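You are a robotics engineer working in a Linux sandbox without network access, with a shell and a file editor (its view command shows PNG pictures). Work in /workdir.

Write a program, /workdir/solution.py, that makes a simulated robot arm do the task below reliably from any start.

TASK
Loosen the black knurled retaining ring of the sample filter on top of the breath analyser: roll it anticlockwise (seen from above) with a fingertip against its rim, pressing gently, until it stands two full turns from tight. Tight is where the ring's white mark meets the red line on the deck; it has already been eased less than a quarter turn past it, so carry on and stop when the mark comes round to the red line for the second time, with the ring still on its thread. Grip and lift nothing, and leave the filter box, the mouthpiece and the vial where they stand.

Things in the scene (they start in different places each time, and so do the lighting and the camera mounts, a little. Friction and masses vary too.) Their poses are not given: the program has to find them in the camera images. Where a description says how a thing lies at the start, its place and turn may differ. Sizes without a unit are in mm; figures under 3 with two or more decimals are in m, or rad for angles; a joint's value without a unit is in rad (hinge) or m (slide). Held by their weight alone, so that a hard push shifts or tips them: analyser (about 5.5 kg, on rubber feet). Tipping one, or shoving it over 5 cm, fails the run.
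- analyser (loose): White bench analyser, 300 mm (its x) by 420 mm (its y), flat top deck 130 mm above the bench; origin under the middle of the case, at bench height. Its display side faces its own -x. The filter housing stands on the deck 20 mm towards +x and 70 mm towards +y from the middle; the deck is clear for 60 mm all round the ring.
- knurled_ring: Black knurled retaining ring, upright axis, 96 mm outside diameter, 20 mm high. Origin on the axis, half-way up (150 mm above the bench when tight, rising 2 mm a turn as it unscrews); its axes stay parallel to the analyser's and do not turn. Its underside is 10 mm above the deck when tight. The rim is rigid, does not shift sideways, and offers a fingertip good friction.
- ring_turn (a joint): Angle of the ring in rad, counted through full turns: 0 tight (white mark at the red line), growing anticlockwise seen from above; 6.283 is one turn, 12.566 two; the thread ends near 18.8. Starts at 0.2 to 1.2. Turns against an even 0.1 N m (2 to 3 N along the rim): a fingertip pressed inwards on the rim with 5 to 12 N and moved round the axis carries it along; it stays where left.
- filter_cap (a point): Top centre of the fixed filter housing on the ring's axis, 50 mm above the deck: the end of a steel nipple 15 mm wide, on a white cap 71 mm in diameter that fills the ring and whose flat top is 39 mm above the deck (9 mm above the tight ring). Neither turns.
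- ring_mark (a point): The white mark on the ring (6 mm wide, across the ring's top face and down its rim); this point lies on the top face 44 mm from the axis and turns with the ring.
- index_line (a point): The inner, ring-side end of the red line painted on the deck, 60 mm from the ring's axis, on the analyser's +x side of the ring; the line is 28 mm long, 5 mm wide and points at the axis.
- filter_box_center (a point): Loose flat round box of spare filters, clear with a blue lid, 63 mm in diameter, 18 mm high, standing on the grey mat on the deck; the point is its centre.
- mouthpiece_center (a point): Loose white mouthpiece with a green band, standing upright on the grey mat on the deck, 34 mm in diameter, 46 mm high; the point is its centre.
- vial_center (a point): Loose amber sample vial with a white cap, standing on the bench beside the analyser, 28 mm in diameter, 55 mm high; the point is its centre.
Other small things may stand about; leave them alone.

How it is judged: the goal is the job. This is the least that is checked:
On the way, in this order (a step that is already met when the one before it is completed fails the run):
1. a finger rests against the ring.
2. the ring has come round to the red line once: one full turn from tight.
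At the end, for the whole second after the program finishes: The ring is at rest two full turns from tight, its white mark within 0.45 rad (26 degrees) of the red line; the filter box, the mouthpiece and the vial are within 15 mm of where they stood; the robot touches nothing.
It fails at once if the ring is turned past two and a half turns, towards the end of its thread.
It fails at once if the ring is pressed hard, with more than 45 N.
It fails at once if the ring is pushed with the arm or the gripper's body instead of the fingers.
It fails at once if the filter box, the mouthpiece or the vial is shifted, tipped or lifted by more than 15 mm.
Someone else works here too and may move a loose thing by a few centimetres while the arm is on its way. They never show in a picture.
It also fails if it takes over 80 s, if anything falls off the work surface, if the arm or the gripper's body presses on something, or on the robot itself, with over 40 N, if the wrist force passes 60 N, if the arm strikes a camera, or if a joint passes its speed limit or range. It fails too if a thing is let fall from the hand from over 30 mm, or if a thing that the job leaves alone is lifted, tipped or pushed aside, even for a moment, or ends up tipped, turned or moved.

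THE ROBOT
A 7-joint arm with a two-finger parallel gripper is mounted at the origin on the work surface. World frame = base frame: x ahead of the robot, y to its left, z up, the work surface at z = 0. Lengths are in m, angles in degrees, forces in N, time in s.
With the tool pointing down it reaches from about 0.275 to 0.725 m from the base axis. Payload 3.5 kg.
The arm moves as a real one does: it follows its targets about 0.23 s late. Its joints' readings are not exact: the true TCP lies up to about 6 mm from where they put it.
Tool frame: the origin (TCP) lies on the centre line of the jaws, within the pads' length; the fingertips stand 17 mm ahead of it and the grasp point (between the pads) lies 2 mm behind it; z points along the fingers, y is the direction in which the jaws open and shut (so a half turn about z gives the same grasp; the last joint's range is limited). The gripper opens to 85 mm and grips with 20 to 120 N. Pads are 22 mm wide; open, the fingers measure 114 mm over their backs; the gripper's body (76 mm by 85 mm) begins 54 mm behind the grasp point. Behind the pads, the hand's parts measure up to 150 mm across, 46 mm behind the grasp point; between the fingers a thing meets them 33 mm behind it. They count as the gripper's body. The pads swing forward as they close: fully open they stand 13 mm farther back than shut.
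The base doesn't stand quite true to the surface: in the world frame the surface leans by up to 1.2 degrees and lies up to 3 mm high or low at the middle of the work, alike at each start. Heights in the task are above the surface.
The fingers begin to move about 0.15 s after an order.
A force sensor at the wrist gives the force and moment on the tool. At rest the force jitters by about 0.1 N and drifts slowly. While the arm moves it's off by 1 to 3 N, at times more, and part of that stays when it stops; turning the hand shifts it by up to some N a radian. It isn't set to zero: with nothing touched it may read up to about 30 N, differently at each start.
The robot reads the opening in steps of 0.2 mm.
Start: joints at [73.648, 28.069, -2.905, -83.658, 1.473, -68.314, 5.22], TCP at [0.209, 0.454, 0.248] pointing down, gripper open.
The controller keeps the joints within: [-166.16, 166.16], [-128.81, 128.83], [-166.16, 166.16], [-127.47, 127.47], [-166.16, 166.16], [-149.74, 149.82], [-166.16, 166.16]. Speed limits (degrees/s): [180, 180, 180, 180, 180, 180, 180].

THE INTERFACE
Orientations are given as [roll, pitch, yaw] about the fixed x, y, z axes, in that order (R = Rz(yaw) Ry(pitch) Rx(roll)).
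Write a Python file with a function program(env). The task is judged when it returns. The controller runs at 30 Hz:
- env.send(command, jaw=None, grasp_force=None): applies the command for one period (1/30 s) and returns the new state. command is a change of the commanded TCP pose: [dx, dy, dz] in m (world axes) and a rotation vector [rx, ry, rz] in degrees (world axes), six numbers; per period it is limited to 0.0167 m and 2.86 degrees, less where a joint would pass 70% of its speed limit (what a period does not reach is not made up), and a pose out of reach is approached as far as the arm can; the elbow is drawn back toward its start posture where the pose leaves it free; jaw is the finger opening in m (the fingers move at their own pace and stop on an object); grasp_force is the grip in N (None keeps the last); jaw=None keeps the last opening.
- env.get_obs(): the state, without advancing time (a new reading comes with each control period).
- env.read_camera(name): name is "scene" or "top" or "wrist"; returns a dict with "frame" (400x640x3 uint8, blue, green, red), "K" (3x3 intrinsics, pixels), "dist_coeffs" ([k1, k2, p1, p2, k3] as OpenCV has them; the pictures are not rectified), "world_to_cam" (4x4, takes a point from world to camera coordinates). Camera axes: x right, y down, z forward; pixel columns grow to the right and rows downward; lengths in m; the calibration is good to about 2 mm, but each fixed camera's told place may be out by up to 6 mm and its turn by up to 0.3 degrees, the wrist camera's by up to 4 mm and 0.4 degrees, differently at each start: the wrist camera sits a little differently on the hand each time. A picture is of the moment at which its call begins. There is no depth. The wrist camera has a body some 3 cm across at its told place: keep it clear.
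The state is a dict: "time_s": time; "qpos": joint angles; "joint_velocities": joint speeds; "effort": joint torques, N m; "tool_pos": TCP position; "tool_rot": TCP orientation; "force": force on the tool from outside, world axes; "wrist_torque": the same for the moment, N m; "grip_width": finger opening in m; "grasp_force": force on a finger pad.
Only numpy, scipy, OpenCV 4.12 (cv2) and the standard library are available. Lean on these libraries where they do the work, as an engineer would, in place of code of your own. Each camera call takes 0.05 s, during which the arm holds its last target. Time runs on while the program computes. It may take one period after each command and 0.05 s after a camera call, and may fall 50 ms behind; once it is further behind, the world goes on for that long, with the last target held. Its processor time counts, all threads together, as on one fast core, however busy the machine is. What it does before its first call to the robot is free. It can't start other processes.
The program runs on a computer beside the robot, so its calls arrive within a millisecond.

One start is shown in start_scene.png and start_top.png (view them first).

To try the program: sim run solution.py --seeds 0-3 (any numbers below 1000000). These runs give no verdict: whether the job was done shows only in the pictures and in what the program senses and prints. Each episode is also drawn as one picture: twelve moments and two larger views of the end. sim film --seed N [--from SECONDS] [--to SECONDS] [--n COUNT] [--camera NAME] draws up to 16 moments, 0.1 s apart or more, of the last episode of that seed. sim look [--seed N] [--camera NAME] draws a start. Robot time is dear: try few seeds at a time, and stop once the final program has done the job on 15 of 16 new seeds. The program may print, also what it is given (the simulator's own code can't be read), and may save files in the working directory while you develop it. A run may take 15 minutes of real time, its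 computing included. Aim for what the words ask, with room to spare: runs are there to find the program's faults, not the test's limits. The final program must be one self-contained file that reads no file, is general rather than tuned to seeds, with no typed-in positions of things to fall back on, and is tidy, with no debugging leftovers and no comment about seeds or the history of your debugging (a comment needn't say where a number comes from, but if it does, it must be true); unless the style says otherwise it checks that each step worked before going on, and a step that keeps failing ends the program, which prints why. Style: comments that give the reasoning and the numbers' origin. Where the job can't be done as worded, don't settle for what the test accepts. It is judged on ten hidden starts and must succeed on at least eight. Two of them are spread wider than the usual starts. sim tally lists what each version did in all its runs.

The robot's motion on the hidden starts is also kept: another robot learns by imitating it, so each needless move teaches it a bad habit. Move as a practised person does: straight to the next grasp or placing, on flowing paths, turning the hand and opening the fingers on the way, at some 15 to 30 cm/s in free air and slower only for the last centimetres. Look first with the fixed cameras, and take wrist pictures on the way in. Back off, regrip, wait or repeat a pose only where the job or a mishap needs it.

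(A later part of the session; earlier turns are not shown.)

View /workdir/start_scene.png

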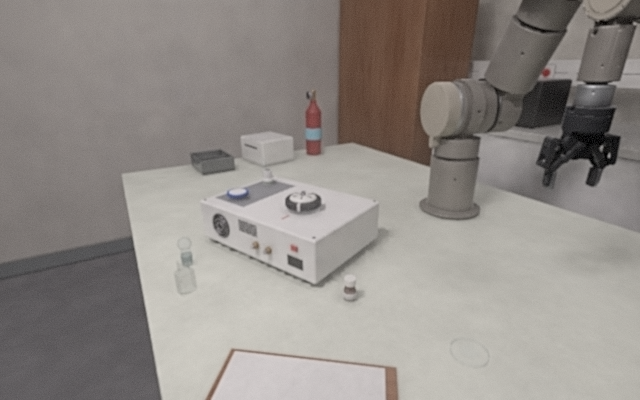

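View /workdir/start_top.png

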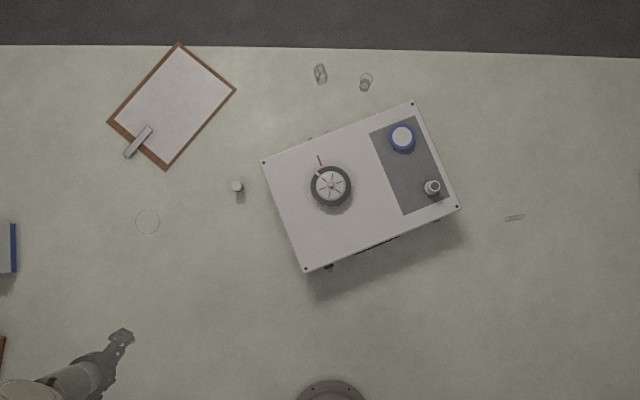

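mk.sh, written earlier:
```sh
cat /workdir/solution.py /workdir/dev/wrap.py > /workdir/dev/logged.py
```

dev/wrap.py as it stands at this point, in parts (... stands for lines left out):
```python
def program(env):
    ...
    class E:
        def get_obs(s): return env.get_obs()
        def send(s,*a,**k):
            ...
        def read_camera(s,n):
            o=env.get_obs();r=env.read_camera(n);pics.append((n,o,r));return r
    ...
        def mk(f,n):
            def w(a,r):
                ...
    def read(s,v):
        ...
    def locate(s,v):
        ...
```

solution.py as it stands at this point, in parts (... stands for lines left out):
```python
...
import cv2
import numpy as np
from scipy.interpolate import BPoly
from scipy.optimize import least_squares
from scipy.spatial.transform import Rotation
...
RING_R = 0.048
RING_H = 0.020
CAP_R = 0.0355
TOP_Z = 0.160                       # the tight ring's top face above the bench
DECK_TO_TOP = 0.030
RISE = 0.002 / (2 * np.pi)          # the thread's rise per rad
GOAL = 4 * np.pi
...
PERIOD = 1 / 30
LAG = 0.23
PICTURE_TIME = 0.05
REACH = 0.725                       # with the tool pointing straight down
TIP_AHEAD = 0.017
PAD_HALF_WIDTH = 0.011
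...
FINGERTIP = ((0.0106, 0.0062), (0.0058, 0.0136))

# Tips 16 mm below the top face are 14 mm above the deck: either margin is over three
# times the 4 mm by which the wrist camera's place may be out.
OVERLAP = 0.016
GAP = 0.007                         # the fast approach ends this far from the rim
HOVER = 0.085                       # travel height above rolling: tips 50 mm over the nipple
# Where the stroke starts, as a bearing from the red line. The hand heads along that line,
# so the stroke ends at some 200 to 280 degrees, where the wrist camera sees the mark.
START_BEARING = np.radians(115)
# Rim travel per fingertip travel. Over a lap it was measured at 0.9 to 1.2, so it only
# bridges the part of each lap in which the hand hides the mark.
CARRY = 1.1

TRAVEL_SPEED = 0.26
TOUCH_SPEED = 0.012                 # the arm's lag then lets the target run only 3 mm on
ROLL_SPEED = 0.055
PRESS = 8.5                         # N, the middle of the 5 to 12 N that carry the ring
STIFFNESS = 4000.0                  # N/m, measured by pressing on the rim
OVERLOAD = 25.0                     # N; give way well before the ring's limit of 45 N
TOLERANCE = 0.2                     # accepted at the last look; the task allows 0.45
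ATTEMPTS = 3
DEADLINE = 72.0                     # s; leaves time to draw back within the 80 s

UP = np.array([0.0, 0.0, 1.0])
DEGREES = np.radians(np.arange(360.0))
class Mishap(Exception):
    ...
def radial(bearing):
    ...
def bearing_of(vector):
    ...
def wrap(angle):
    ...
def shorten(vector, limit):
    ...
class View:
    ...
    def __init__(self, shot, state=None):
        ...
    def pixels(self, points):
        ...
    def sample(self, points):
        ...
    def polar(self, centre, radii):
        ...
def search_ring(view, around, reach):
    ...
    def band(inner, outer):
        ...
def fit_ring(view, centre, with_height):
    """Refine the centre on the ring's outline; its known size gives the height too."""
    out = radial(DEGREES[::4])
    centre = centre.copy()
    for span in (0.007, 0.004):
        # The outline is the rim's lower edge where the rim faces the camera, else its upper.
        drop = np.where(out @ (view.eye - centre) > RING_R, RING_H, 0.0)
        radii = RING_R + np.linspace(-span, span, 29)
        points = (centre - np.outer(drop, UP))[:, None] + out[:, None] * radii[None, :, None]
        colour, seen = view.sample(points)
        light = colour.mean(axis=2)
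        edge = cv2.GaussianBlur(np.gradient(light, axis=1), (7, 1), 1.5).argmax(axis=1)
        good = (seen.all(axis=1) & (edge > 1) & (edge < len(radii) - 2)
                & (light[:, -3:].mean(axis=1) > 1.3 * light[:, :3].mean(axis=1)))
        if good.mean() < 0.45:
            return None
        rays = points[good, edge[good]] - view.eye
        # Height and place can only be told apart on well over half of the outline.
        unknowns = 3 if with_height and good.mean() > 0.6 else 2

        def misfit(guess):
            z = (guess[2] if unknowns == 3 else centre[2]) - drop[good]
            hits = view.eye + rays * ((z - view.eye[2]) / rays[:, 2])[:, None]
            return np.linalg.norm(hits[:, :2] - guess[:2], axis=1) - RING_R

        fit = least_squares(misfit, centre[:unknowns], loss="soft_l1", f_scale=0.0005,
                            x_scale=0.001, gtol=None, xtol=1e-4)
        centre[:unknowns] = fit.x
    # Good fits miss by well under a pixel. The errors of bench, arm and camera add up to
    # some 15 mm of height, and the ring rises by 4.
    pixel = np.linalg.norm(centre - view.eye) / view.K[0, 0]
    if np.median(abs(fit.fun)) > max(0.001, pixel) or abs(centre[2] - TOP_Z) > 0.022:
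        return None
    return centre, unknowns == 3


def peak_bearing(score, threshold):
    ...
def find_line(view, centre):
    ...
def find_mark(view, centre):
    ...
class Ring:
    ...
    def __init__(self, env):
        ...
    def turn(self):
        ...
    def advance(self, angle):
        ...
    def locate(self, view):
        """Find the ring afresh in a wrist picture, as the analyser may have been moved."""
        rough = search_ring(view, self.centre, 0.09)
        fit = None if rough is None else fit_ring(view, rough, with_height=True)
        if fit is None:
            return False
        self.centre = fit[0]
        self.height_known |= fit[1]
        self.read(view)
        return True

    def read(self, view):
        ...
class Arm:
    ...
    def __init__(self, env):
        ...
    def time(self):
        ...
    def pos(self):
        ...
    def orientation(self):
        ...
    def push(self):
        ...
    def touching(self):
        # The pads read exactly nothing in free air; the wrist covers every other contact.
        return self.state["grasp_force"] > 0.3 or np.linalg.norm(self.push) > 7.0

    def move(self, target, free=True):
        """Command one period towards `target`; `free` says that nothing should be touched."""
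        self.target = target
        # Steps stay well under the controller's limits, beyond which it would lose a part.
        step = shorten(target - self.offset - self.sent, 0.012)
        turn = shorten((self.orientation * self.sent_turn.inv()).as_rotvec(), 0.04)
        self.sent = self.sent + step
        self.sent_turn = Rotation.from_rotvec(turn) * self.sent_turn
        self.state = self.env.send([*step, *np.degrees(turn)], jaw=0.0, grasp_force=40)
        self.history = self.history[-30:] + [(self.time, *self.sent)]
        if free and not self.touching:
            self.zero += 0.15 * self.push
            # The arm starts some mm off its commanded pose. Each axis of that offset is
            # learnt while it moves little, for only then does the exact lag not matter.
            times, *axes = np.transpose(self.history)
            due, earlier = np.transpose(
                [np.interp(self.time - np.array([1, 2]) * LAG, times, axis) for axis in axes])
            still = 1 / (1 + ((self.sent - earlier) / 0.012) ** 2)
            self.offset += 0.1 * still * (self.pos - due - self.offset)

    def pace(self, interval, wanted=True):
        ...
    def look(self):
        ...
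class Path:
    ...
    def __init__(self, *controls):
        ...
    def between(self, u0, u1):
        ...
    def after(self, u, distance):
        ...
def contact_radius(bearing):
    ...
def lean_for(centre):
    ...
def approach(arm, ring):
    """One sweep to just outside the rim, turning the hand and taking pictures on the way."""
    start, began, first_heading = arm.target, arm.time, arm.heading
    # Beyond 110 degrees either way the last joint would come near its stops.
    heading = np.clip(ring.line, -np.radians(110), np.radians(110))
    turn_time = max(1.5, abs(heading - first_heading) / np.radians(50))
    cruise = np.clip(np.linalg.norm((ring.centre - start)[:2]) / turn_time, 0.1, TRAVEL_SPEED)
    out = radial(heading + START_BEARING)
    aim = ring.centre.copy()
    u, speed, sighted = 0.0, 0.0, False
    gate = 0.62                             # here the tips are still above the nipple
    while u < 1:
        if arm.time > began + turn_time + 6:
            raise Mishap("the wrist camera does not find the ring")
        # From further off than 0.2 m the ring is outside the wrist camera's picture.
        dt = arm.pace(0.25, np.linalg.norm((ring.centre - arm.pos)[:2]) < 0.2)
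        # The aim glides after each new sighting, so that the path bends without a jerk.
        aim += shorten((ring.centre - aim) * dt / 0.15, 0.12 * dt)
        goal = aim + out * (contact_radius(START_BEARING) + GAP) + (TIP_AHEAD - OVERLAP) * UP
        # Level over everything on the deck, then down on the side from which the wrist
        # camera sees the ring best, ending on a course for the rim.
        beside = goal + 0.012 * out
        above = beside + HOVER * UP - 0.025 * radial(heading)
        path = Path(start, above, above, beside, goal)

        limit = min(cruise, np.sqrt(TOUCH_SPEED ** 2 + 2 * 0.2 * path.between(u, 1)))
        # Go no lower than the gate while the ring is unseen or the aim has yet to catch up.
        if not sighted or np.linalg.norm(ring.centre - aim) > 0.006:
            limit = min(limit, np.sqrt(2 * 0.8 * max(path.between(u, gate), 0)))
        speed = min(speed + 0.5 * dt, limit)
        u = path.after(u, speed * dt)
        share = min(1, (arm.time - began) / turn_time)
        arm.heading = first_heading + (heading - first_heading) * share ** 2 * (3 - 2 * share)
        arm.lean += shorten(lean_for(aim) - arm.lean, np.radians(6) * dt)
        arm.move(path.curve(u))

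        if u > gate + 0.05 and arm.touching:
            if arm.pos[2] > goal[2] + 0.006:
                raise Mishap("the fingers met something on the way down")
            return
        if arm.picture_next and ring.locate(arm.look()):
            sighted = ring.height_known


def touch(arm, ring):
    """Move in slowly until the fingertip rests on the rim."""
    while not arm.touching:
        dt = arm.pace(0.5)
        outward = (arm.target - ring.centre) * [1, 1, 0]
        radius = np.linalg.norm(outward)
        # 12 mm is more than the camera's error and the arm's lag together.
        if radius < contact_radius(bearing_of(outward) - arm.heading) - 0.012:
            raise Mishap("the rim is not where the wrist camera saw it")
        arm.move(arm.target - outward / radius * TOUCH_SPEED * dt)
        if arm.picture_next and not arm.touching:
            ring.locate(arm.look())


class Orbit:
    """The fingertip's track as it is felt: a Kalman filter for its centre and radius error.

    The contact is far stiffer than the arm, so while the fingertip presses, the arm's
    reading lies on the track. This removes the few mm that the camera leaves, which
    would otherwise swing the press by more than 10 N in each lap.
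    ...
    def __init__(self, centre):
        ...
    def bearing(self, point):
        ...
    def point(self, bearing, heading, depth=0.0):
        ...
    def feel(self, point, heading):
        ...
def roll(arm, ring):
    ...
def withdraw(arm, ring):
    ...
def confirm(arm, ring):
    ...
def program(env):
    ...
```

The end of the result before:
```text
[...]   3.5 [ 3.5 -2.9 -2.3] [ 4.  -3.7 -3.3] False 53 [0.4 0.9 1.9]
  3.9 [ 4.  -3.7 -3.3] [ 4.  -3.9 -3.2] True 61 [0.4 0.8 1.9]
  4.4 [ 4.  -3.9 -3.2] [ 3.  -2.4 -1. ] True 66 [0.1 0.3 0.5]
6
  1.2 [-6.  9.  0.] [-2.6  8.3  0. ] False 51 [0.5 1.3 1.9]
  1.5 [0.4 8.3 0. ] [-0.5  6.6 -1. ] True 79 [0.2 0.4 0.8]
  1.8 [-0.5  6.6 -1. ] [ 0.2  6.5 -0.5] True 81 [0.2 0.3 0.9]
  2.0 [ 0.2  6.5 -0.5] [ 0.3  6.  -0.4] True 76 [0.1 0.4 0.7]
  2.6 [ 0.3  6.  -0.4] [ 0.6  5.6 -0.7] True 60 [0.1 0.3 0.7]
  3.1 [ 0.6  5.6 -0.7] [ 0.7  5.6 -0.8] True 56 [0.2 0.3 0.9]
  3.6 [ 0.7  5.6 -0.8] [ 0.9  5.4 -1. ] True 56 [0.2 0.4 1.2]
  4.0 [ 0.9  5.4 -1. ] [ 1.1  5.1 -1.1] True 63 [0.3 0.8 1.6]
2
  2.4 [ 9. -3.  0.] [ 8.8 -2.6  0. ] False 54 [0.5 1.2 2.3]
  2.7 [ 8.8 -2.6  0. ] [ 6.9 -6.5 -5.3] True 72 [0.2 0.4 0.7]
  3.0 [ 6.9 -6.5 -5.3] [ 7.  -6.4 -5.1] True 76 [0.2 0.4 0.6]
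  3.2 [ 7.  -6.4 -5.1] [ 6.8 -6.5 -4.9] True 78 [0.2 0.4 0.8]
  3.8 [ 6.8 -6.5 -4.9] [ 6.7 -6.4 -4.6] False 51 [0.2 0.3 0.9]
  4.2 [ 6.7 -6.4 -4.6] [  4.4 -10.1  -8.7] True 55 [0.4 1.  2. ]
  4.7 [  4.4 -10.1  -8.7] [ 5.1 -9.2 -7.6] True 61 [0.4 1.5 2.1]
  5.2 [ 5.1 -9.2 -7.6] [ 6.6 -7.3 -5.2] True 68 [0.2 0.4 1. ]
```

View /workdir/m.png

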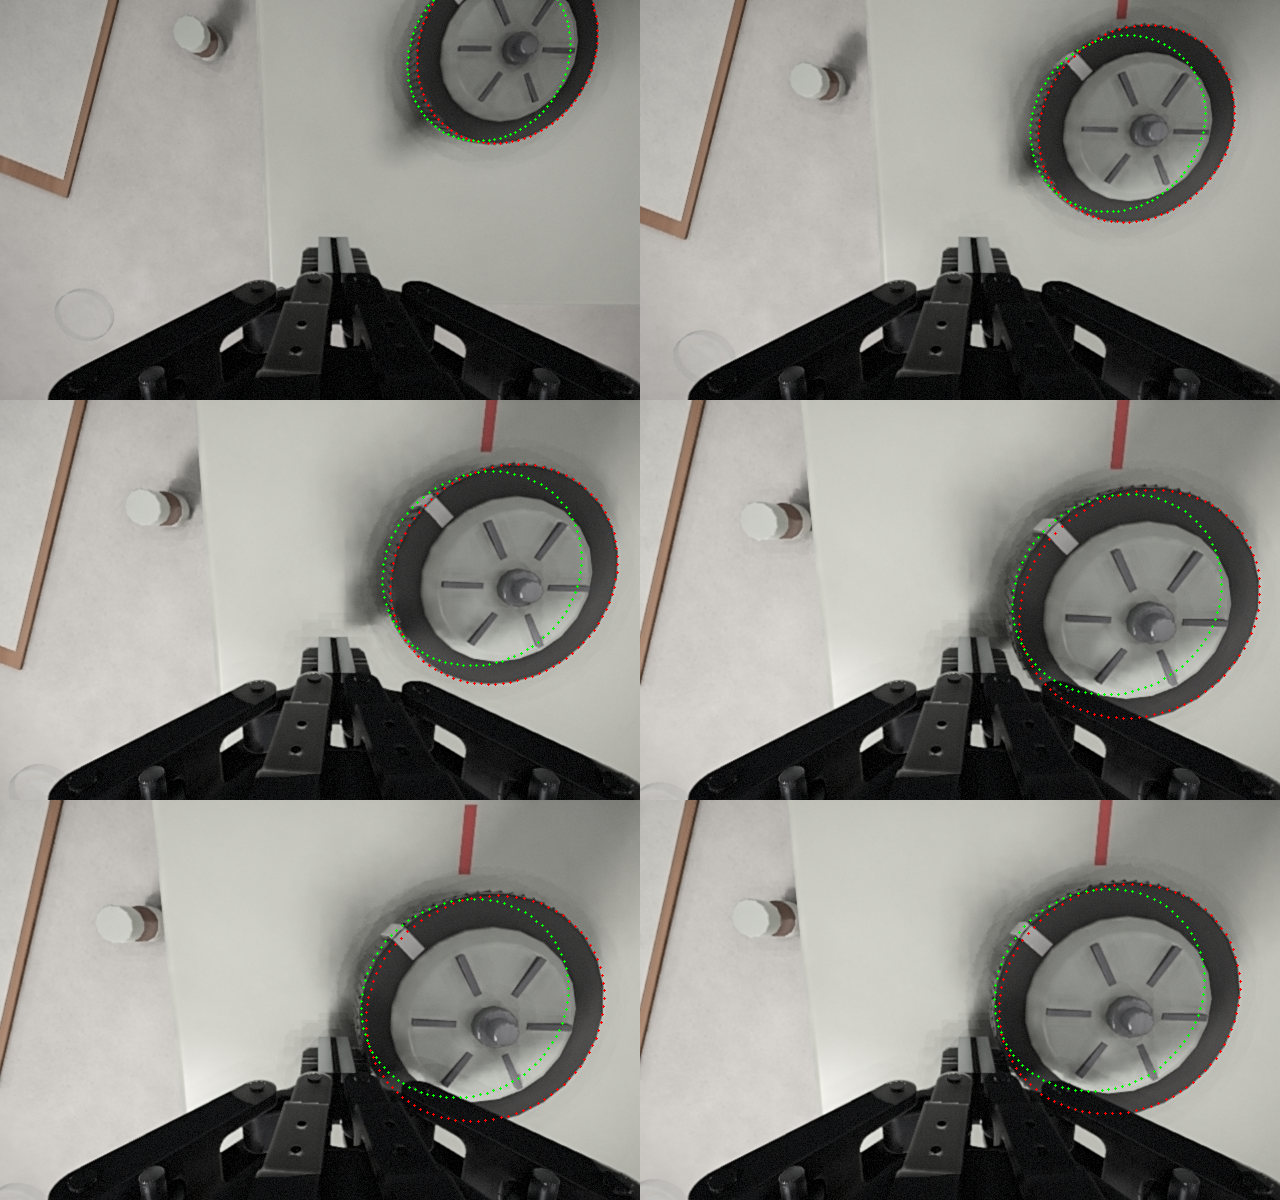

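```bash
cd /workdir; python3 - <<'E'
s=open('solution.py').read()
def R(a,b):
    global s
    assert s.count(a)==1,(s.count(a),a); s=s.replace(a,b)
R('''        fit = None if rough is None else fit_ring(view, rough, with_height=True)
''','''        # Once the fingertips are down at the ring (they are 0.14 m below the camera), their
        # shadow blurs the rim's lower edge and the outline no longer gives a good height.
        with_height = view.eye[2] - self.centre[2] > 0.14
        fit = None if rough is None else fit_ring(view, rough, with_height)
''')
R("PRESS = 8.5                         # N, the middle of","PRESS = 8.0                         # N, well inside")
R("began + turn_time + 6","began + turn_time + 4")
R('''                raise Mishap("the fingers met''','''                arm.target = arm.pos + 0.01 * UP    # take the load off before drawing back
                raise Mishap("the fingers met''')
R('''    """Refine the centre on the ring's outline; its known size gives the height too."""''','''    """Refine the centre on the ring's outline, whose known size can give the height too.

    Returns the centre and whether its height was measured, or None for a poor fit.
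    """''')
open('solution.py','w').write(s)
E
sh dev/mk.sh
mkshift(){ sed "s|o=env.get_obs();r=env.read_camera(n);pics|o=env.get_obs();r=env.read_camera(n);R=cur['ring']\n            if R is not None and np.linalg.norm((R.centre-o['tool_pos'])[:2])<$3: cur['moved']=1\n            if 'moved' not in cur: T=np.eye(4);T[:2,3]=[$1,$2];r=dict(r,world_to_cam=r['world_to_cam']@T)\n            pics|" dev/logged.py > dev/shift.py; }
mkshift -0.015 0.038 0.125; sim run dev/shift.py --seeds 5
mkshift -0.035 -0.025 0.3; sim run dev/shift.py --seeds 6
```

```text
seed 5: ran (17.2 s)
  peaks (forces smoothed over 0.04 s; joint_speed as a share of its limit): {'wrist_N': 11.77, 'joint_speed': 0.22}
  printed:
    At 3.5 s: the fingers met something on the way down.
    Done: the ring stands 1.994 turns from tight.
    log 8
    approach@0.1 withdraw@2.5 approach@3.5 touch@4.8 roll@5.2 withdraw@14.6 confirm@15.8 turn0 0.71 top [0.584 0.145 0.16 ]
    fixes 1.7:[ 7 -2  0] 2.0:[ 6 -4 -5] 2.2:[-10  34  -5] 3.5:[-10  34  -5] 3.8:[-10  34  -5] 4.1:[-10  33  -6] 4.4:[-11  33  -6] 4.7:[-11  32  -6]
    pad press pct0/5/50/95/100 [ 3.4  6.   8.1 10.2 10.6] |Fxy| [ 3.8  6.5  8.4 10.8 11.2] fz -5.9..4.4
    innov sum 0.61 max 0.66 last [ 0.031 -0.019  0.023  0.102]
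    end bearing 204 q7 43 seen xxxxxx...........xxxxx
seed 5 drawn, picture: /workdir/pics/film_12_5.png
1 run
seed 6: ran (16.5 s)
  peaks (forces smoothed over 0.04 s; joint_speed as a share of its limit): {'wrist_N': 10.67, 'joint_speed': 0.22}
  printed:
    Done: the ring stands 1.998 turns from tight.
    log 9
    approach@0.1 touch@3.4 roll@4.2 withdraw@14.0 confirm@15.2 turn0 0.41 top [ 0.543 -0.048  0.16 ]
    fixes 2.1:- 2.4:[-31 -29   2] 2.7:[-31 -29   1] 3.0:[-31 -28   2] 3.2:[-31 -28   3] 3.8:[-31 -29   3]
    pad press pct0/5/50/95/100 [ 3.6  5.3  7.7  9.7 10.1] |Fxy| [ 4.6  5.8  8.4 10.  10.7] fz -4.6..2.7
    innov sum 0.56 max 0.67 last [-0.005 -0.038 -0.012  0.096]
    end bearing 225 q7 5 seen xxxxxx...........xxxxx
seed 6 drawn, picture: /workdir/pics/film_13_6.png
1 run
```

```bash
cd /workdir; python3 - <<'E'
import pickle,numpy as np
np.set_printoptions(precision=1,suppress=True,linewidth=160)
log,pics,ev,inn,loc=pickle.load(open('dev/log_8.pkl','rb'));c=loc[-1][2]
for l in log:
    o=l[1]
    if 1.7<o['time_s']<2.9: print(l[0],'%.2f'%o['time_s'],(o['tool_pos']-c)*1e3,(l[2]-c)*1e3,o['force']-l[3],'%.1f'%o['grasp_force'])
E
```

```text
approach 1.77 [-88.6 104.3  82.6] [-46.7  75.5  72.5] [ 0.2 -1.5  1.1] 0.0
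approach 1.80 [-81.9 100.4  81.2] [-40.6  72.1  70.3] [ 0.9 -1.  -0.2] 0.0
approach 1.83 [-75.9  96.3  79.6] [-34.8  68.9  67.8] [ 0.6 -1.2 -0.4] 0.0
approach 1.87 [-70.   92.7  78.4] [-29.6  65.9  65.1] [-0.3 -0.4 -0. ] 0.0
approach 1.90 [-63.7  89.4  77.1] [-24.7  63.1  62.2] [-0.1  0.1  0.6] 0.0
approach 1.93 [-57.2  85.7  75.4] [-20.3  60.6  59.1] [0.1 0.2 0.3] 0.0
approach 1.97 [-50.6  81.8  73.3] [-13.6  56.8  53.4] [ 0.3 -0.8  0.7] 0.0
approach 2.05 [-35.4  72.8  67.2] [-8.4 52.6 45.3] [ 1.3 -0.5  0.6] 0.0
approach 2.08 [-30.   69.7  64.3] [-5.9 50.7 41. ] [1.6 0.2 0.6] 0.0
approach 2.12 [-25.5  66.5  61.1] [-3.7 49.  37. ] [ 0.6 -0.8 -0.5] 0.0
approach 2.15 [-21.7  63.6  58. ] [-1.8 47.5 33.1] [-0.3 -0.1  0.4] 0.0
approach 2.18 [-17.9  61.1  54.7] [-0.1 46.2 29.4] [-0.1 -0.4  0.3] 0.0
approach 2.22 [-14.2  58.7  51.1] [ 1.4 45.  25.9] [0.2 0.1 0. ] 0.0
approach 2.25 [-10.9  56.4  47.1] [ 3.7 43.  20.1] [-0.5 -0.5 -0.1] 0.0
approach 2.33 [-4.6 51.9 37.1] [ 1.  49.5 20. ] [-0.4 -0.4 -0.6] 0.0
approach 2.37 [-2.5 50.6 33.3] [-0.5 53.1 19.9] [-0.3 -0.2 -0.6] 0.0
approach 2.40 [-0.7 49.4 29.9] [-2.1 56.8 19.9] [ 0.  -1.1 -0.8] 0.0
approach 2.43 [ 0.6 48.6 27.2] [-3.6 60.5 19.8] [ 0.1 -1.5 -1.2] 0.0
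approach 2.47 [ 1.4 49.  25.4] [-5.2 64.2 19.7] [ 0.2 -1.1 -0.6] 0.0
approach 2.50 [ 1.7 50.4 24.5] [-6.7 67.9 19.6] [-0.1 -3.4  4.3] 2.3
withdraw 2.53 [ 1.7 51.7 24.2] [ 1.7 50.9 34.5] [-0.3 -6.6  6.9] 3.4
withdraw 2.57 [ 1.6 53.4 24.2] [ 1.7 51.8 34.5] [ 0.7 -6.4  7.1] 3.3
withdraw 2.60 [ 1.1 55.4 23.9] [ 1.7 53.1 34.5] [ 2.1 -7.4  9. ] 4.2
withdraw 2.63 [ 0.6 57.3 23.6] [ 1.7 54.9 34.5] [ 2.1 -7.2 10.1] 5.0
withdraw 2.67 [-0.  58.  23.9] [ 1.7 57.1 34.6] [ 1.9 -5.8  6.9] 3.7
withdraw 2.70 [-0.2 58.3 24.9] [ 1.7 59.7 35. ] [0.2 0.1 0.5] 0.1
withdraw 2.73 [-0.2 58.6 26.2] [ 1.7 62.6 36.1] [-0.4 -0.  -0.1] 0.0
withdraw 2.77 [ 0.2 59.1 27.7] [ 1.6 65.3 38.3] [-0.3  0.3 -0.4] 0.0
withdraw 2.80 [ 1.  59.6 29.5] [ 1.4 67.3 41.8] [0.  0.3 0.2] 0.0
withdraw 2.83 [ 1.8 60.4 31.2] [ 1.1 68.6 46. ] [0.2 0.  0.3] 0.0
withdraw 2.87 [ 2.3 61.5 32.7] [ 0.7 69.6 50.8] [-0.2  0.3 -0.2] 0.0
```

```bash
cd /workdir; python3 - <<'E'
s=open('solution.py').read()
def R(a,b):
    global s
    assert s.count(a)==1,(s.count(a),a); s=s.replace(a,b)
R('''        # Go no lower than the gate while the ring is unseen or the aim has yet to catch up.
''','''        # While the ring is unseen, or has been moved and the aim has yet to catch up,
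        # make for the gate and no lower, backwards if it has been passed.
''')
R('''            limit = min(limit, np.sqrt(2 * 0.8 * max(path.between(u, gate), 0)))
''','''            way = path.between(u, gate)
            limit = min(limit, np.sign(way) * np.sqrt(2 * 0.5 * abs(way)))
''')
R("self.centre) > 0.006" if False else "np.linalg.norm(ring.centre - aim) > 0.006","np.linalg.norm(ring.centre - aim) > GAP")
open('solution.py','w').write(s)
E
sh dev/mk.sh
mkshift(){ sed "s|o=env.get_obs();r=env.read_camera(n);pics|o=env.get_obs();r=env.read_camera(n);R=cur['ring']\n            if R is not None and np.linalg.norm((R.centre-o['tool_pos'])[:2])<$3: cur['moved']=1\n            if 'moved' not in cur: T=np.eye(4);T[:2,3]=[$1,$2];r=dict(r,world_to_cam=r['world_to_cam']@T)\n            pics|" dev/logged.py > dev/shift.py; }
mkshift -0.015 0.038 0.125; sim run dev/shift.py --seeds 5
python3 - <<'E'
import pickle,numpy as np,glob
np.set_printoptions(precision=1,suppress=True,linewidth=160)
log,pics,ev,inn,loc=pickle.load(open('/workdir/dev/log_10.pkl','rb'));c=loc[-1][2]
for l in log[::2]:
    o=l[1]
    if 1.5<o['time_s']<3.9: print(l[0],'%.2f'%o['time_s'],(o['tool_pos']-c)*1e3,(l[2]-c)*1e3,o['force']-l[3],'%.1f'%o['grasp_force'])
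E
sed -n '/^def approach/,/^def touch/p' solution.py
```

```text
seed 5: ran (16.12 s)
  peaks (forces smoothed over 0.04 s; joint_speed as a share of its limit): {'wrist_N': 12.7, 'joint_speed': 0.22}
  printed:
    Done: the ring stands 1.992 turns from tight.
    log 10
    approach@0.1 touch@3.5 roll@3.9 withdraw@13.6 confirm@14.8 turn0 0.71 top [0.584 0.145 0.16 ]
    fixes 1.7:[ 7 -2  0] 2.0:[ 6 -4 -5] 2.2:[-10  34  -5] 2.5:[-11  33  -7] 2.8:[-11  33  -7] 3.1:[-11  33  -6] 3.4:[-11  32  -6]
    pad press pct0/5/50/95/100 [ 4.3  5.4  8.  10.2 11.3] |Fxy| [ 4.9  6.1  8.4 10.5 12.1] fz -5.4..1.8
    innov sum 0.40 max 0.43 last [0.026 0.006 0.009 0.062]
    end bearing 215 q7 42 seen xxxxxx...........xxxxx
seed 5 drawn, picture: /workdir/pics/film_14_5.png
1 run
approach 1.55 [-135.8  134.4   87. ] [-89.8 100.7  82.2] [ 0.8  0.  -0.3] 0.0
approach 1.62 [-121.2  125.2   85.8] [-76.4  92.5  79.8] [ 0.8  1.2 -0.6] 0.0
approach 1.68 [-106.4  115.2   84.5] [-59.4  82.   75.5] [ 0.5 -0.3  0.1] 0.0
approach 1.80 [-82.1 100.2  80.7] [-40.8  71.9  69.8] [ 0.9 -1.  -0.2] 0.0
approach 1.87 [-70.2  92.6  77.9] [-29.8  65.8  64.7] [-0.3 -0.4 -0. ] 0.0
approach 1.93 [-57.4  85.6  74.9] [-21.4  61.   59.4] [0.1 0.2 0.3] 0.0
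approach 2.05 [-36.   72.7  66.8] [-10.2  53.4  46.8] [ 1.4 -0.6  0.5] 0.0
approach 2.12 [-26.6  66.7  61.3] [-5.1 49.6 38.5] [ 0.5 -0.8 -0.5] 0.0
approach 2.18 [-19.3  61.7  55.6] [-1.2 46.7 30.8] [-0.2 -0.3  0.4] 0.0
approach 2.25 [-12.4  57.1  48.3] [ 2.8 43.4 21.3] [-0.5 -0.5 -0. ] 0.0
approach 2.37 [-3.7 51.2 34.6] [-7.5 57.8 33.8] [-0.1 -0.1 -0.6] 0.0
approach 2.43 [-1.5 48.8 28.5] [-14.7  67.7  40.4] [ 0.6 -1.8 -2.2] 0.0
approach 2.50 [-2.  51.8 29.3] [-21.2  77.   44.9] [ 0.9 -0.6  0. ] 0.0
approach 2.62 [-9.8 66.6 37.8] [-27.8  86.   47.2] [-0.2  0.8  0.5] 0.0
approach 2.68 [-15.1  75.9  42.8] [-28.9  87.5  46.7] [-0.4  1.5  1.5] 0.0
approach 2.75 [-19.4  82.3  45.3] [-28.1  87.6  44.8] [-0.6  0.9  0.2] 0.0
approach 2.82 [-22.7  85.6  45.7] [-24.5  86.   39.3] [-0.1  0.2  0.4] 0.0
approach 2.93 [-24.6  87.4  43.5] [-19.1  83.   30.5] [ 0.3 -0.3 -0.4] 0.0
approach 3.00 [-23.1  88.2  42. ] [-15.8  80.9  23.8] [-0.1 -0.1  0.6] 0.0
approach 3.07 [-20.4  87.3  38.1] [-13.2  79.   17.7] [-0.2  0.3  0.2] 0.0
approach 3.18 [-16.2  82.9  26.4] [-9.9 76.   8.9] [ 0.3 -0.6  0.1] 0.0
approach 3.25 [-14.3  80.6  19.8] [-8.6 74.4  5.3] [-0.3 -0.1 -0.2] 0.0
approach 3.32 [-12.4  78.8  14.6] [-7.6 72.7  2.7] [-0.3 -0.4  0.2] 0.0
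approach 3.38 [-10.5  77.1  10.4] [-6.9 70.2  1. ] [ 0.1  0.1 -0.2] 0.0
touch 3.50 [-8.3 74.2  4.7] [-7.  69.3  1. ] [ 0.  -0.2 -0.9] 0.0
touch 3.57 [-7.6 72.6  2.8] [-6.9 68.5  1. ] [ 0.2 -0.1 -0.3] 0.0
touch 3.63 [-7.  71.4  1.9] [-6.9 67.7  1. ] [-0.1  0.1  0. ] 0.0
touch 3.70 [-6.9 70.5  0.7] [-6.8 66.9  1. ] [0.2 0.2 0.1] 0.0
touch 3.77 [-7.1 69.5 -0.6] [-6.7 66.1  1. ] [-0.1 -0.3 -0.3] 0.0
touch 3.83 [-7.  68.7 -0.8] [-6.6 65.3  1. ] [-0.  -0.2 -0.2] 0.0
def approach(arm, ring):
    """One sweep to just outside the rim, turning the hand and taking pictures on the way."""
    start, began, first_heading = arm.target, arm.time, arm.heading
    # Beyond 110 degrees either way the last joint would come near its stops.
    heading = np.clip(ring.line, -np.radians(110), np.radians(110))
    turn_time = max(1.5, abs(heading - first_heading) / np.radians(50))
    cruise = np.clip(np.linalg.norm((ring.centre - start)[:2]) / turn_time, 0.1, TRAVEL_SPEED)
    out = radial(heading + START_BEARING)
    aim = ring.centre.copy()
    u, speed, sighted = 0.0, 0.0, False
    gate = 0.62                             # here the tips are still above the nipple
    while u < 1:
        if arm.time > began + turn_time + 4:
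            raise Mishap("the wrist camera does not find the ring")
        # From further off than 0.2 m the ring is outside the wrist camera's picture.
        dt = arm.pace(0.25, np.linalg.norm((ring.centre - arm.pos)[:2]) < 0.2)
        # The aim glides after each new sighting, so that the path bends without a jerk.
        aim += shorten((ring.centre - aim) * dt / 0.15, 0.12 * dt)
        goal = aim + out * (contact_radius(START_BEARING) + GAP) + (TIP_AHEAD - OVERLAP) * UP
        # Level over everything on the deck, then down on the side from which the wrist
        # camera sees the ring best, ending on a course for the rim.
        beside = goal + 0.012 * out
        above = beside + HOVER * UP - 0.025 * radial(heading)
        path = Path(start, above, above, beside, goal)

        limit = min(cruise, np.sqrt(TOUCH_SPEED ** 2 + 2 * 0.2 * path.between(u, 1)))
        # While the ring is unseen, or has been moved and the aim has yet to catch up,
        # make for the gate and no lower, backwards if it has been passed.
        if not sighted or np.linalg.norm(ring.centre - aim) > GAP:
            way = path.between(u, gate)
            limit = min(limit, np.sign(way) * np.sqrt(2 * 0.5 * abs(way)))
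        speed = min(speed + 0.5 * dt, limit)
        u = path.after(u, speed * dt)
        share = min(1, (arm.time - began) / turn_time)
        arm.heading = first_heading + (heading - first_heading) * share ** 2 * (3 - 2 * share)
        arm.lean += shorten(lean_for(aim) - arm.lean, np.radians(6) * dt)
        arm.move(path.curve(u))

        if u > gate + 0.05 and arm.touching:
            if arm.pos[2] > goal[2] + 0.006:
                arm.target = arm.pos + 0.01 * UP    # take the load off before drawing back
                raise Mishap("the fingers met something on the way down")
            return
        if arm.picture_next and ring.locate(arm.look()):
            sighted = ring.height_known


def touch(arm, ring):
```

```bash
cd /workdir; python3 - <<'E'
s=open('solution.py').read()
def R(a,b):
    global s
    assert s.count(a)==1,(s.count(a),a); s=s.replace(a,b)
R('''        if free and not self.touching:
            self.zero += 0.15 * self.push
''','''        if free and self.state["grasp_force"] < PAD_TOUCH:
            # The sensor's zero wanders as the hand moves and turns, so it is followed
            # right up to the touch.
            self.zero += 0.15 * self.push
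''')
R('''        # The pads read exactly nothing in free air; the wrist covers every other contact.
        return self.state["grasp_force"] > 0.3 or''','''        # The wrist covers contacts that miss the pads; motion alone gives it up to 3 N.
        return self.state["grasp_force"] >= PAD_TOUCH or''')
R('''STIFFNESS = 4000.0 ''','''PAD_TOUCH = 0.3                     # N; the pads read nothing in free air
STIFFNESS = 4000.0 ''')
R("ends at some 200 to 280 degrees","ends at some 190 to 230 degrees")
R("the ring is outside the wrist","the ring is mostly outside the wrist")
R('''the camera leaves, which
    would otherwise swing the press by more than 10 N in each lap.''','''the camera leaves, each of
    which is worth 4 N of press.''')
open('solution.py','w').write(s)
E
awk 'length>100' solution.py; sim run solution.py --seeds 200-203
```

```text
seed 200: ran (15.42 s)
  peaks (forces smoothed over 0.04 s; joint_speed as a share of its limit): {'wrist_N': 12.85, 'joint_speed': 0.16}
  printed:
    Done: the ring stands 1.998 turns from tight.
seed 201: ran (16.15 s)
  peaks (forces smoothed over 0.04 s; joint_speed as a share of its limit): {'wrist_N': 10.98, 'joint_speed': 0.22}
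  printed:
    Done: the ring stands 1.994 turns from tight.
seed 202: ran (15.98 s)
  peaks (forces smoothed over 0.04 s; joint_speed as a share of its limit): {'wrist_N': 12.52, 'joint_speed': 0.19}
  printed:
    Done: the ring stands 1.998 turns from tight.
seed 203: ran (16.03 s)
  peaks (forces smoothed over 0.04 s; joint_speed as a share of its limit): {'wrist_N': 11.26, 'joint_speed': 0.19}
  printed:
    Done: the ring stands 1.996 turns from tight.
seed 200 drawn, picture: /workdir/pics/film_18_200.png
seed 201 drawn, picture: /workdir/pics/film_18_201.png
seed 202 drawn, picture: /workdir/pics/film_18_202.png
seed 203 drawn, picture: /workdir/pics/film_18_203.png
4 run
```

```bash
cd /workdir; sim run solution.py --seeds 204-209; sim run solution.py --seeds 210-215; python3 - <<'E'
import cv2,glob,numpy as np
ims=[]
for s in range(200,216):
    im=cv2.imread(glob.glob(f'/workdir/pics/film_*_{s}.png')[0])
    a=cv2.resize(im[675:],(600,225),interpolation=cv2.INTER_AREA)
    r=np.hstack([im[:225,:300][60:190,50:230].repeat(1,0),im[450:675,900:][60:190,50:230]]);r=cv2.resize(r,(623,225))
    x=np.hstack([a[:,:300],r]);cv2.putText(x,str(s),(5,215),0,.7,(0,255,255),2);ims.append(x)
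cv2.imwrite('m.png',np.vstack([np.hstack(ims[i:i+2]) for i in range(0,16,2)]))
E
```

View /workdir/m.png

```text
seed 204: ran (15.98 s)
  peaks (forces smoothed over 0.04 s; joint_speed as a share of its limit): {'wrist_N': 12.64, 'joint_speed': 0.18}
  printed:
    Done: the ring stands 1.999 turns from tight.
seed 205: ran (16.6 s)
  peaks (forces smoothed over 0.04 s; joint_speed as a share of its limit): {'wrist_N': 11.69, 'joint_speed': 0.2}
  printed:
    Done: the ring stands 1.997 turns from tight.
seed 206: ran (16.45 s)
  peaks (forces smoothed over 0.04 s; joint_speed as a share of its limit): {'wrist_N': 13.21, 'joint_speed': 0.2}
  printed:
    Done: the ring stands 1.997 turns from tight.
seed 207: ran (15.53 s)
  peaks (forces smoothed over 0.04 s; joint_speed as a share of its limit): {'wrist_N': 10.41, 'joint_speed': 0.21}
  printed:
    Done: the ring stands 1.993 turns from tight.
seed 208: ran (15.42 s)
  peaks (forces smoothed over 0.04 s; joint_speed as a share of its limit): {'wrist_N': 11.09, 'joint_speed': 0.17}
  printed:
    Done: the ring stands 1.996 turns from tight.
seed 209: ran (16.35 s)
  peaks (forces smoothed over 0.04 s; joint_speed as a share of its limit): {'wrist_N': 11.72, 'joint_speed': 0.2}
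  printed:
    Done: the ring stands 1.996 turns from tight.
seed 204 drawn, picture: /workdir/pics/film_24_204.png
seed 205 drawn, picture: /workdir/pics/film_24_205.png
seed 206 drawn, picture: /workdir/pics/film_24_206.png
seed 207 drawn, picture: /workdir/pics/film_24_207.png
seed 208 drawn, picture: /workdir/pics/film_24_208.png
seed 209 drawn, picture: /workdir/pics/film_24_209.png
6 run
seed 210: ran (15.95 s)
  peaks (forces smoothed over 0.04 s; joint_speed as a share of its limit): {'wrist_N': 11.41, 'joint_speed': 0.21}
  printed:
    Done: the ring stands 2.001 turns from tight.
seed 211: ran (15.37 s)
  peaks (forces smoothed over 0.04 s; joint_speed as a share of its limit): {'wrist_N': 10.98, 'joint_speed': 0.21}
  printed:
    Done: the ring stands 2.000 turns from tight.
seed 212: ran (15.9 s)
  peaks (forces smoothed over 0.04 s; joint_speed as a share of its limit): {'wrist_N': 11.91, 'joint_speed': 0.21}
  printed:
    Done: the ring stands 1.999 turns from tight.
seed 213: ran (16.33 s)
  peaks (forces smoothed over 0.04 s; joint_speed as a share of its limit): {'wrist_N': 11.56, 'joint_speed': 0.2}
  printed:
    Done: the ring stands 1.995 turns from tight.
seed 214: ran (15.78 s)
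  peaks (forces smoothed over 0.04 s; joint_speed as a share of its limit): {'wrist_N': 11.87, 'joint_speed': 0.19}
  printed:
    Done: the ring stands 2.003 turns from tight.
seed 215: ran (16.22 s)
  peaks (forces smoothed over 0.04 s; joint_speed as a share of its limit): {'wrist_N': 10.79, 'joint_speed': 0.22}
  printed:
    Done: the ring stands 1.994 turns from tight.
seed 210 drawn, picture: /workdir/pics/film_30_210.png
seed 211 drawn, picture: /workdir/pics/film_30_211.png
seed 212 drawn, picture: /workdir/pics/film_30_212.png
seed 213 drawn, picture: /workdir/pics/film_30_213.png
seed 214 drawn, picture: /workdir/pics/film_30_214.png
seed 215 drawn, picture: /workdir/pics/film_30_215.png
6 run
```

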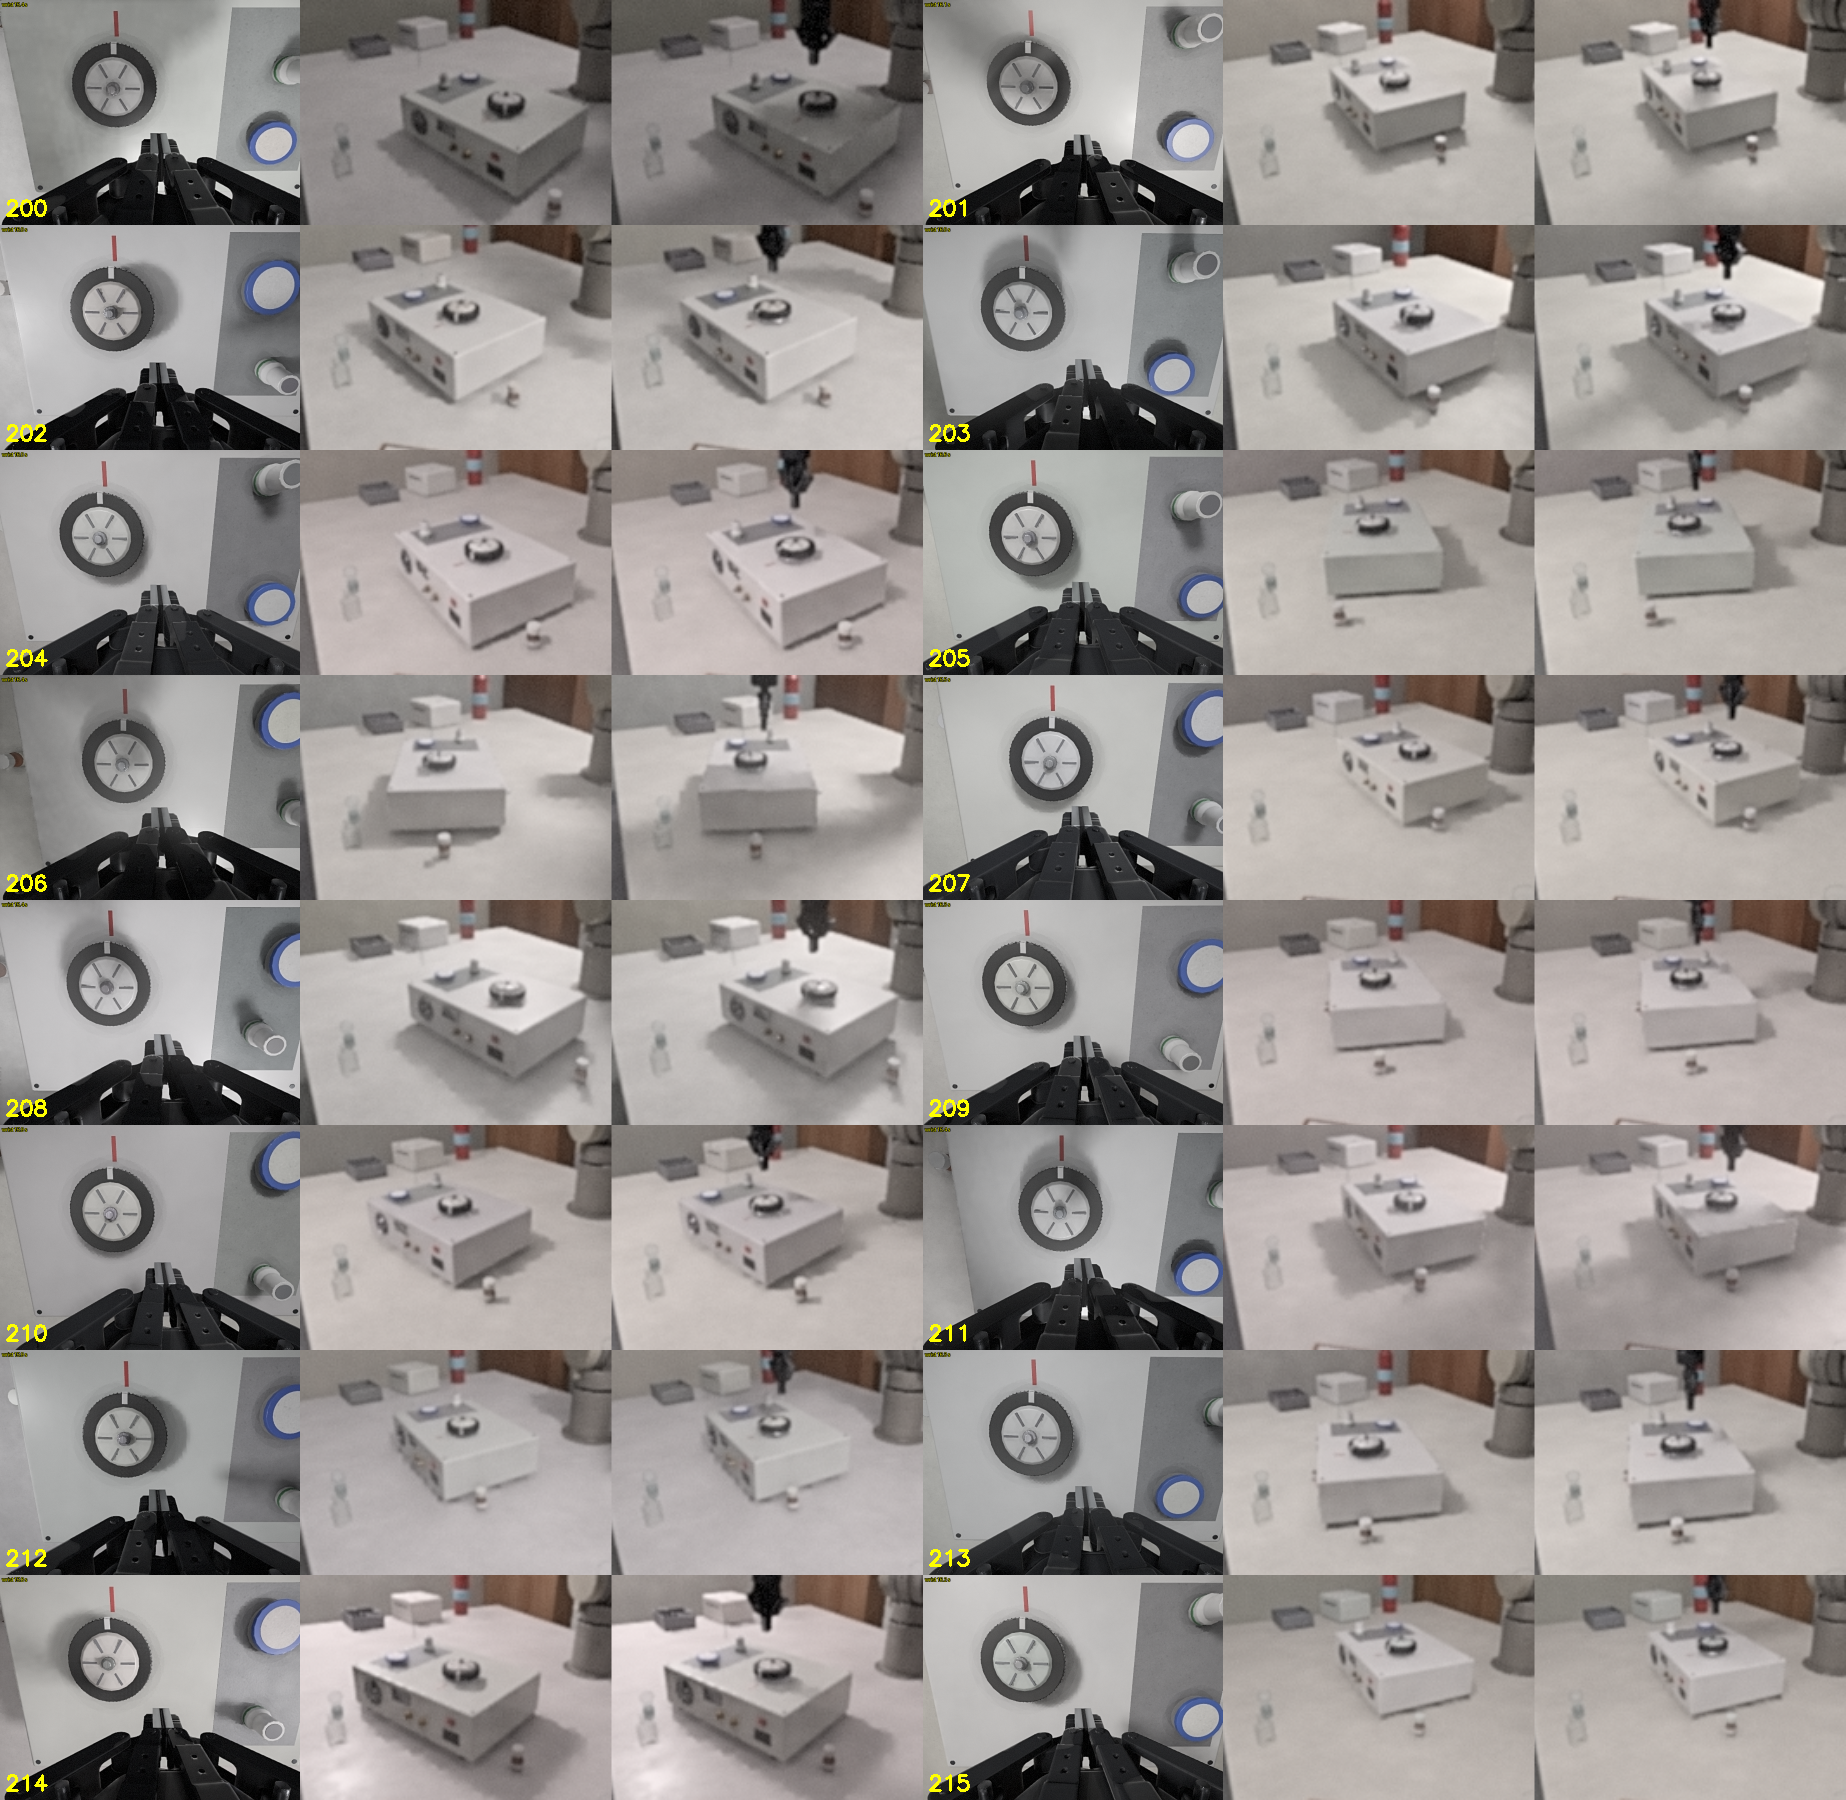

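```bash
cd /workdir; sim tally; grep -niE "seed|debug|open\(|pickle" solution.py; sed -n '/^def touch/,$p' solution.py; rm -f m.png m2.png
```

```text
version 1, dev/dump.py: 2 runs, on seeds 0-1; peak wrist force 0 N, highest fall 0 mm, largest shift of a thing to be left alone 0 mm
version 2, dev/exp1.py: 1 runs, on seeds 0; peak wrist force 13 N, highest fall 0 mm, largest shift of a thing to be left alone 0 mm
version 3, dev/logged.py: 1 runs, on seeds 1; peak wrist force 14 N, highest fall 0 mm, largest shift of a thing to be left alone 0 mm
version 4, dev/logged.py: 3 runs, on seeds 2-4; peak wrist force 15 N, highest fall 0 mm, largest shift of a thing to be left alone 0 mm
version 5, dev/logged.py: 4 runs, on seeds 100,118,126,138; peak wrist force 16 N, highest fall 0 mm, largest shift of a thing to be left alone 0 mm
version 6, dev/shift.py: 1 runs, on seeds 5; peak wrist force 12 N, highest fall 0 mm, largest shift of a thing to be left alone 0 mm
version 7, dev/shift.py: 1 runs, on seeds 6; peak wrist force 11 N, highest fall 0 mm, largest shift of a thing to be left alone 0 mm
version 8, dev/shift.py: 1 runs, on seeds 5; peak wrist force 13 N, highest fall 0 mm, largest shift of a thing to be left alone 0 mm
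version 9, solution.py as it stands: 16 runs, on seeds 200-215; peak wrist force 13 N, highest fall 0 mm, largest shift of a thing to be left alone 0 mm
def touch(arm, ring):
    """Move in slowly until the fingertip rests on the rim."""
    while not arm.touching:
        dt = arm.pace(0.5)
        outward = (arm.target - ring.centre) * [1, 1, 0]
        radius = np.linalg.norm(outward)
        # 12 mm is more than the camera's error and the arm's lag together.
        if radius < contact_radius(bearing_of(outward) - arm.heading) - 0.012:
            raise Mishap("the rim is not where the wrist camera saw it")
        arm.move(arm.target - outward / radius * TOUCH_SPEED * dt)
        if arm.picture_next and not arm.touching:
            ring.locate(arm.look())


class Orbit:
    """The fingertip's track as it is felt: a Kalman filter for its centre and radius error.

    The contact is far stiffer than the arm, so while the fingertip presses, the arm's
    reading lies on the track. This removes the few mm that the camera leaves, each of
    which is worth 4 N of press.
    """

    def __init__(self, centre):
        self.estimate = np.array([centre[0], centre[1], 0.0])
        self.cov = np.diag([0.003, 0.003, 0.0005]) ** 2

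    def bearing(self, point):
        return bearing_of(point[:2] - self.estimate[:2])

    def point(self, bearing, heading, depth=0.0):
        radius = contact_radius(bearing - heading) + self.estimate[2] - depth
        return np.r_[self.estimate[:2], 0.0] + radius * radial(bearing)

    def feel(self, point, heading):
        bearing = self.bearing(point)
        out = radial(bearing)
        slope = out + UP                    # of the radius, by centre x, y and radius error
        self.cov += np.eye(3) * 0.00003 ** 2
        gain = self.cov @ slope / (slope @ self.cov @ slope + 0.0008 ** 2)
        self.estimate += gain * ((point - self.point(bearing, heading)) @ out)
        self.cov -= np.outer(gain, slope @ self.cov)


def roll(arm, ring):
    """Lead the fingertip round the rim until the count reaches two turns."""
    orbit = Orbit(ring.centre)
    orbit.feel(arm.pos, arm.heading)
    bearing = felt_bearing = orbit.bearing(arm.pos)
    height = arm.target[2] - ring.centre[2]
    depth = 0.0                             # how far inside the track the target runs
    speed, give = 0.0, 0.0
    last_press = arm.time
    # Allow for the ring following at half the pace before calling it stuck.
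    timeout = min(DEADLINE, arm.time + 4 + 2 * abs(GOAL - ring.turn) * RING_R / ROLL_SPEED)
    while True:
        # The fingertip's outline is not round, so the contact normal is that of the track.
        ends = [orbit.point(felt_bearing + side, arm.heading) for side in (-0.02, 0.02)]
        along = (ends[1] - ends[0]) / 0.04
        per_rad = np.linalg.norm(along)
        press = arm.push @ np.cross(along / per_rad, UP)

        if np.linalg.norm(arm.push) > OVERLOAD:
            raise Mishap("too much force on the fingertip")
        if arm.time - last_press > 2.5:
            raise Mishap("the fingertip lost the rim")
        if arm.time > timeout:
            raise Mishap("the ring does not follow the fingertip")

        # Between sightings of the mark the ring is counted on by the fingertip's travel.
        moved = wrap(orbit.bearing(arm.pos) - felt_bearing)
        felt_bearing += moved
        if arm.touching:
            last_press = arm.time
            ring.advance(moved * per_rad * CARRY / RING_R)
            orbit.feel(arm.pos, arm.heading)
        if arm.picture_next:
            ring.read(arm.look())
        dt = arm.pace(0.4)

        # The way left for the target, which runs ahead of the arm.
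        left = (GOAL - ring.turn) * RING_R / CARRY - (bearing - felt_bearing) * per_rad
        if abs(left) < 0.0007 and abs(speed) < 0.02:
            return
        # Slow down for the goal, and whenever the press is too light to carry the ring.
        wanted = min(ROLL_SPEED * np.clip(press / 4.0, 0.2, 1), np.sqrt(2 * 0.05 * abs(left)))
        speed += np.clip(np.sign(left) * wanted - speed, -0.1 * dt, 0.1 * dt)
        bearing += speed * dt / per_rad

        # Proportional and integral control of the press. The loop gains, 0.6 and 4 per
        # second, leave it well damped with the arm's lag.
        shortfall = (PRESS - press) / STIFFNESS
        depth = np.clip(depth + 4.0 * shortfall * dt, -0.002, 0.007)
        # Yielding up and down keeps the friction for turning; the ring may lean by 1 mm.
        give = np.clip(give + 0.0003 * arm.push[2] * dt, -0.003, 0.003)
        level = (ring.centre[2] + height + give) * UP
        arm.move(orbit.point(bearing, arm.heading, depth + 0.6 * shortfall) + level, free=False)


def withdraw(arm, ring):
    """Straight off the rim, so as not to drag it, and up to travel height in one curve."""
    start = arm.target
    out = radial(bearing_of(start - ring.centre))
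    clear = start + 0.02 * out
    above = np.r_[clear[:2], ring.centre[2] + HOVER]
    # From 40 mm behind the axis the whole ring is in the wrist picture.
    ahead = radial(arm.heading)
    end = above - ahead * ((above - ring.centre) @ ahead + 0.04)
    path = Path(start, clear, clear, above, end)
    u, speed = 0.0, 0.0
    while u < 1:
        speed = min(speed + 0.4 * PERIOD, 0.2, np.sqrt(2 * 0.4 * path.between(u, 1)) + 0.005)
        u = path.after(u, speed * PERIOD)
        arm.move(path.curve(u), free=False)
    for _ in range(round(LAG / PERIOD)):
        arm.move(end)


def confirm(arm, ring):
    """With the fingertip off the ring, see that the mark stands at the line."""
    if not any(ring.read(arm.look()) for _ in range(3)):
        raise Mishap("the mark is not in sight at the end")
    if abs(ring.turn - GOAL) > TOLERANCE:
        raise Mishap(f"the ring stopped {ring.turn - GOAL:+.2f} rad from the goal")


def program(env):
    try:
        ring = Ring(env)
    except Mishap as why:
        print(f"Stopped: {why}.")
        return
    arm = Arm(env)
    for _ in range(ATTEMPTS):
        try:
            try:
                approach(arm, ring)
                touch(arm, ring)
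                roll(arm, ring)
            finally:
                withdraw(arm, ring)
            confirm(arm, ring)
            print(f"Done: the ring stands {ring.turn / (2 * np.pi):.3f} turns from tight.")
            return
        except Mishap as why:
            print(f"At {arm.time:.1f} s: {why}.")
        if arm.time > DEADLINE - 10:        # too little time to go in again
            break
    print(f"Stopped with the ring about {ring.turn / (2 * np.pi):.2f} turns from tight.")
```

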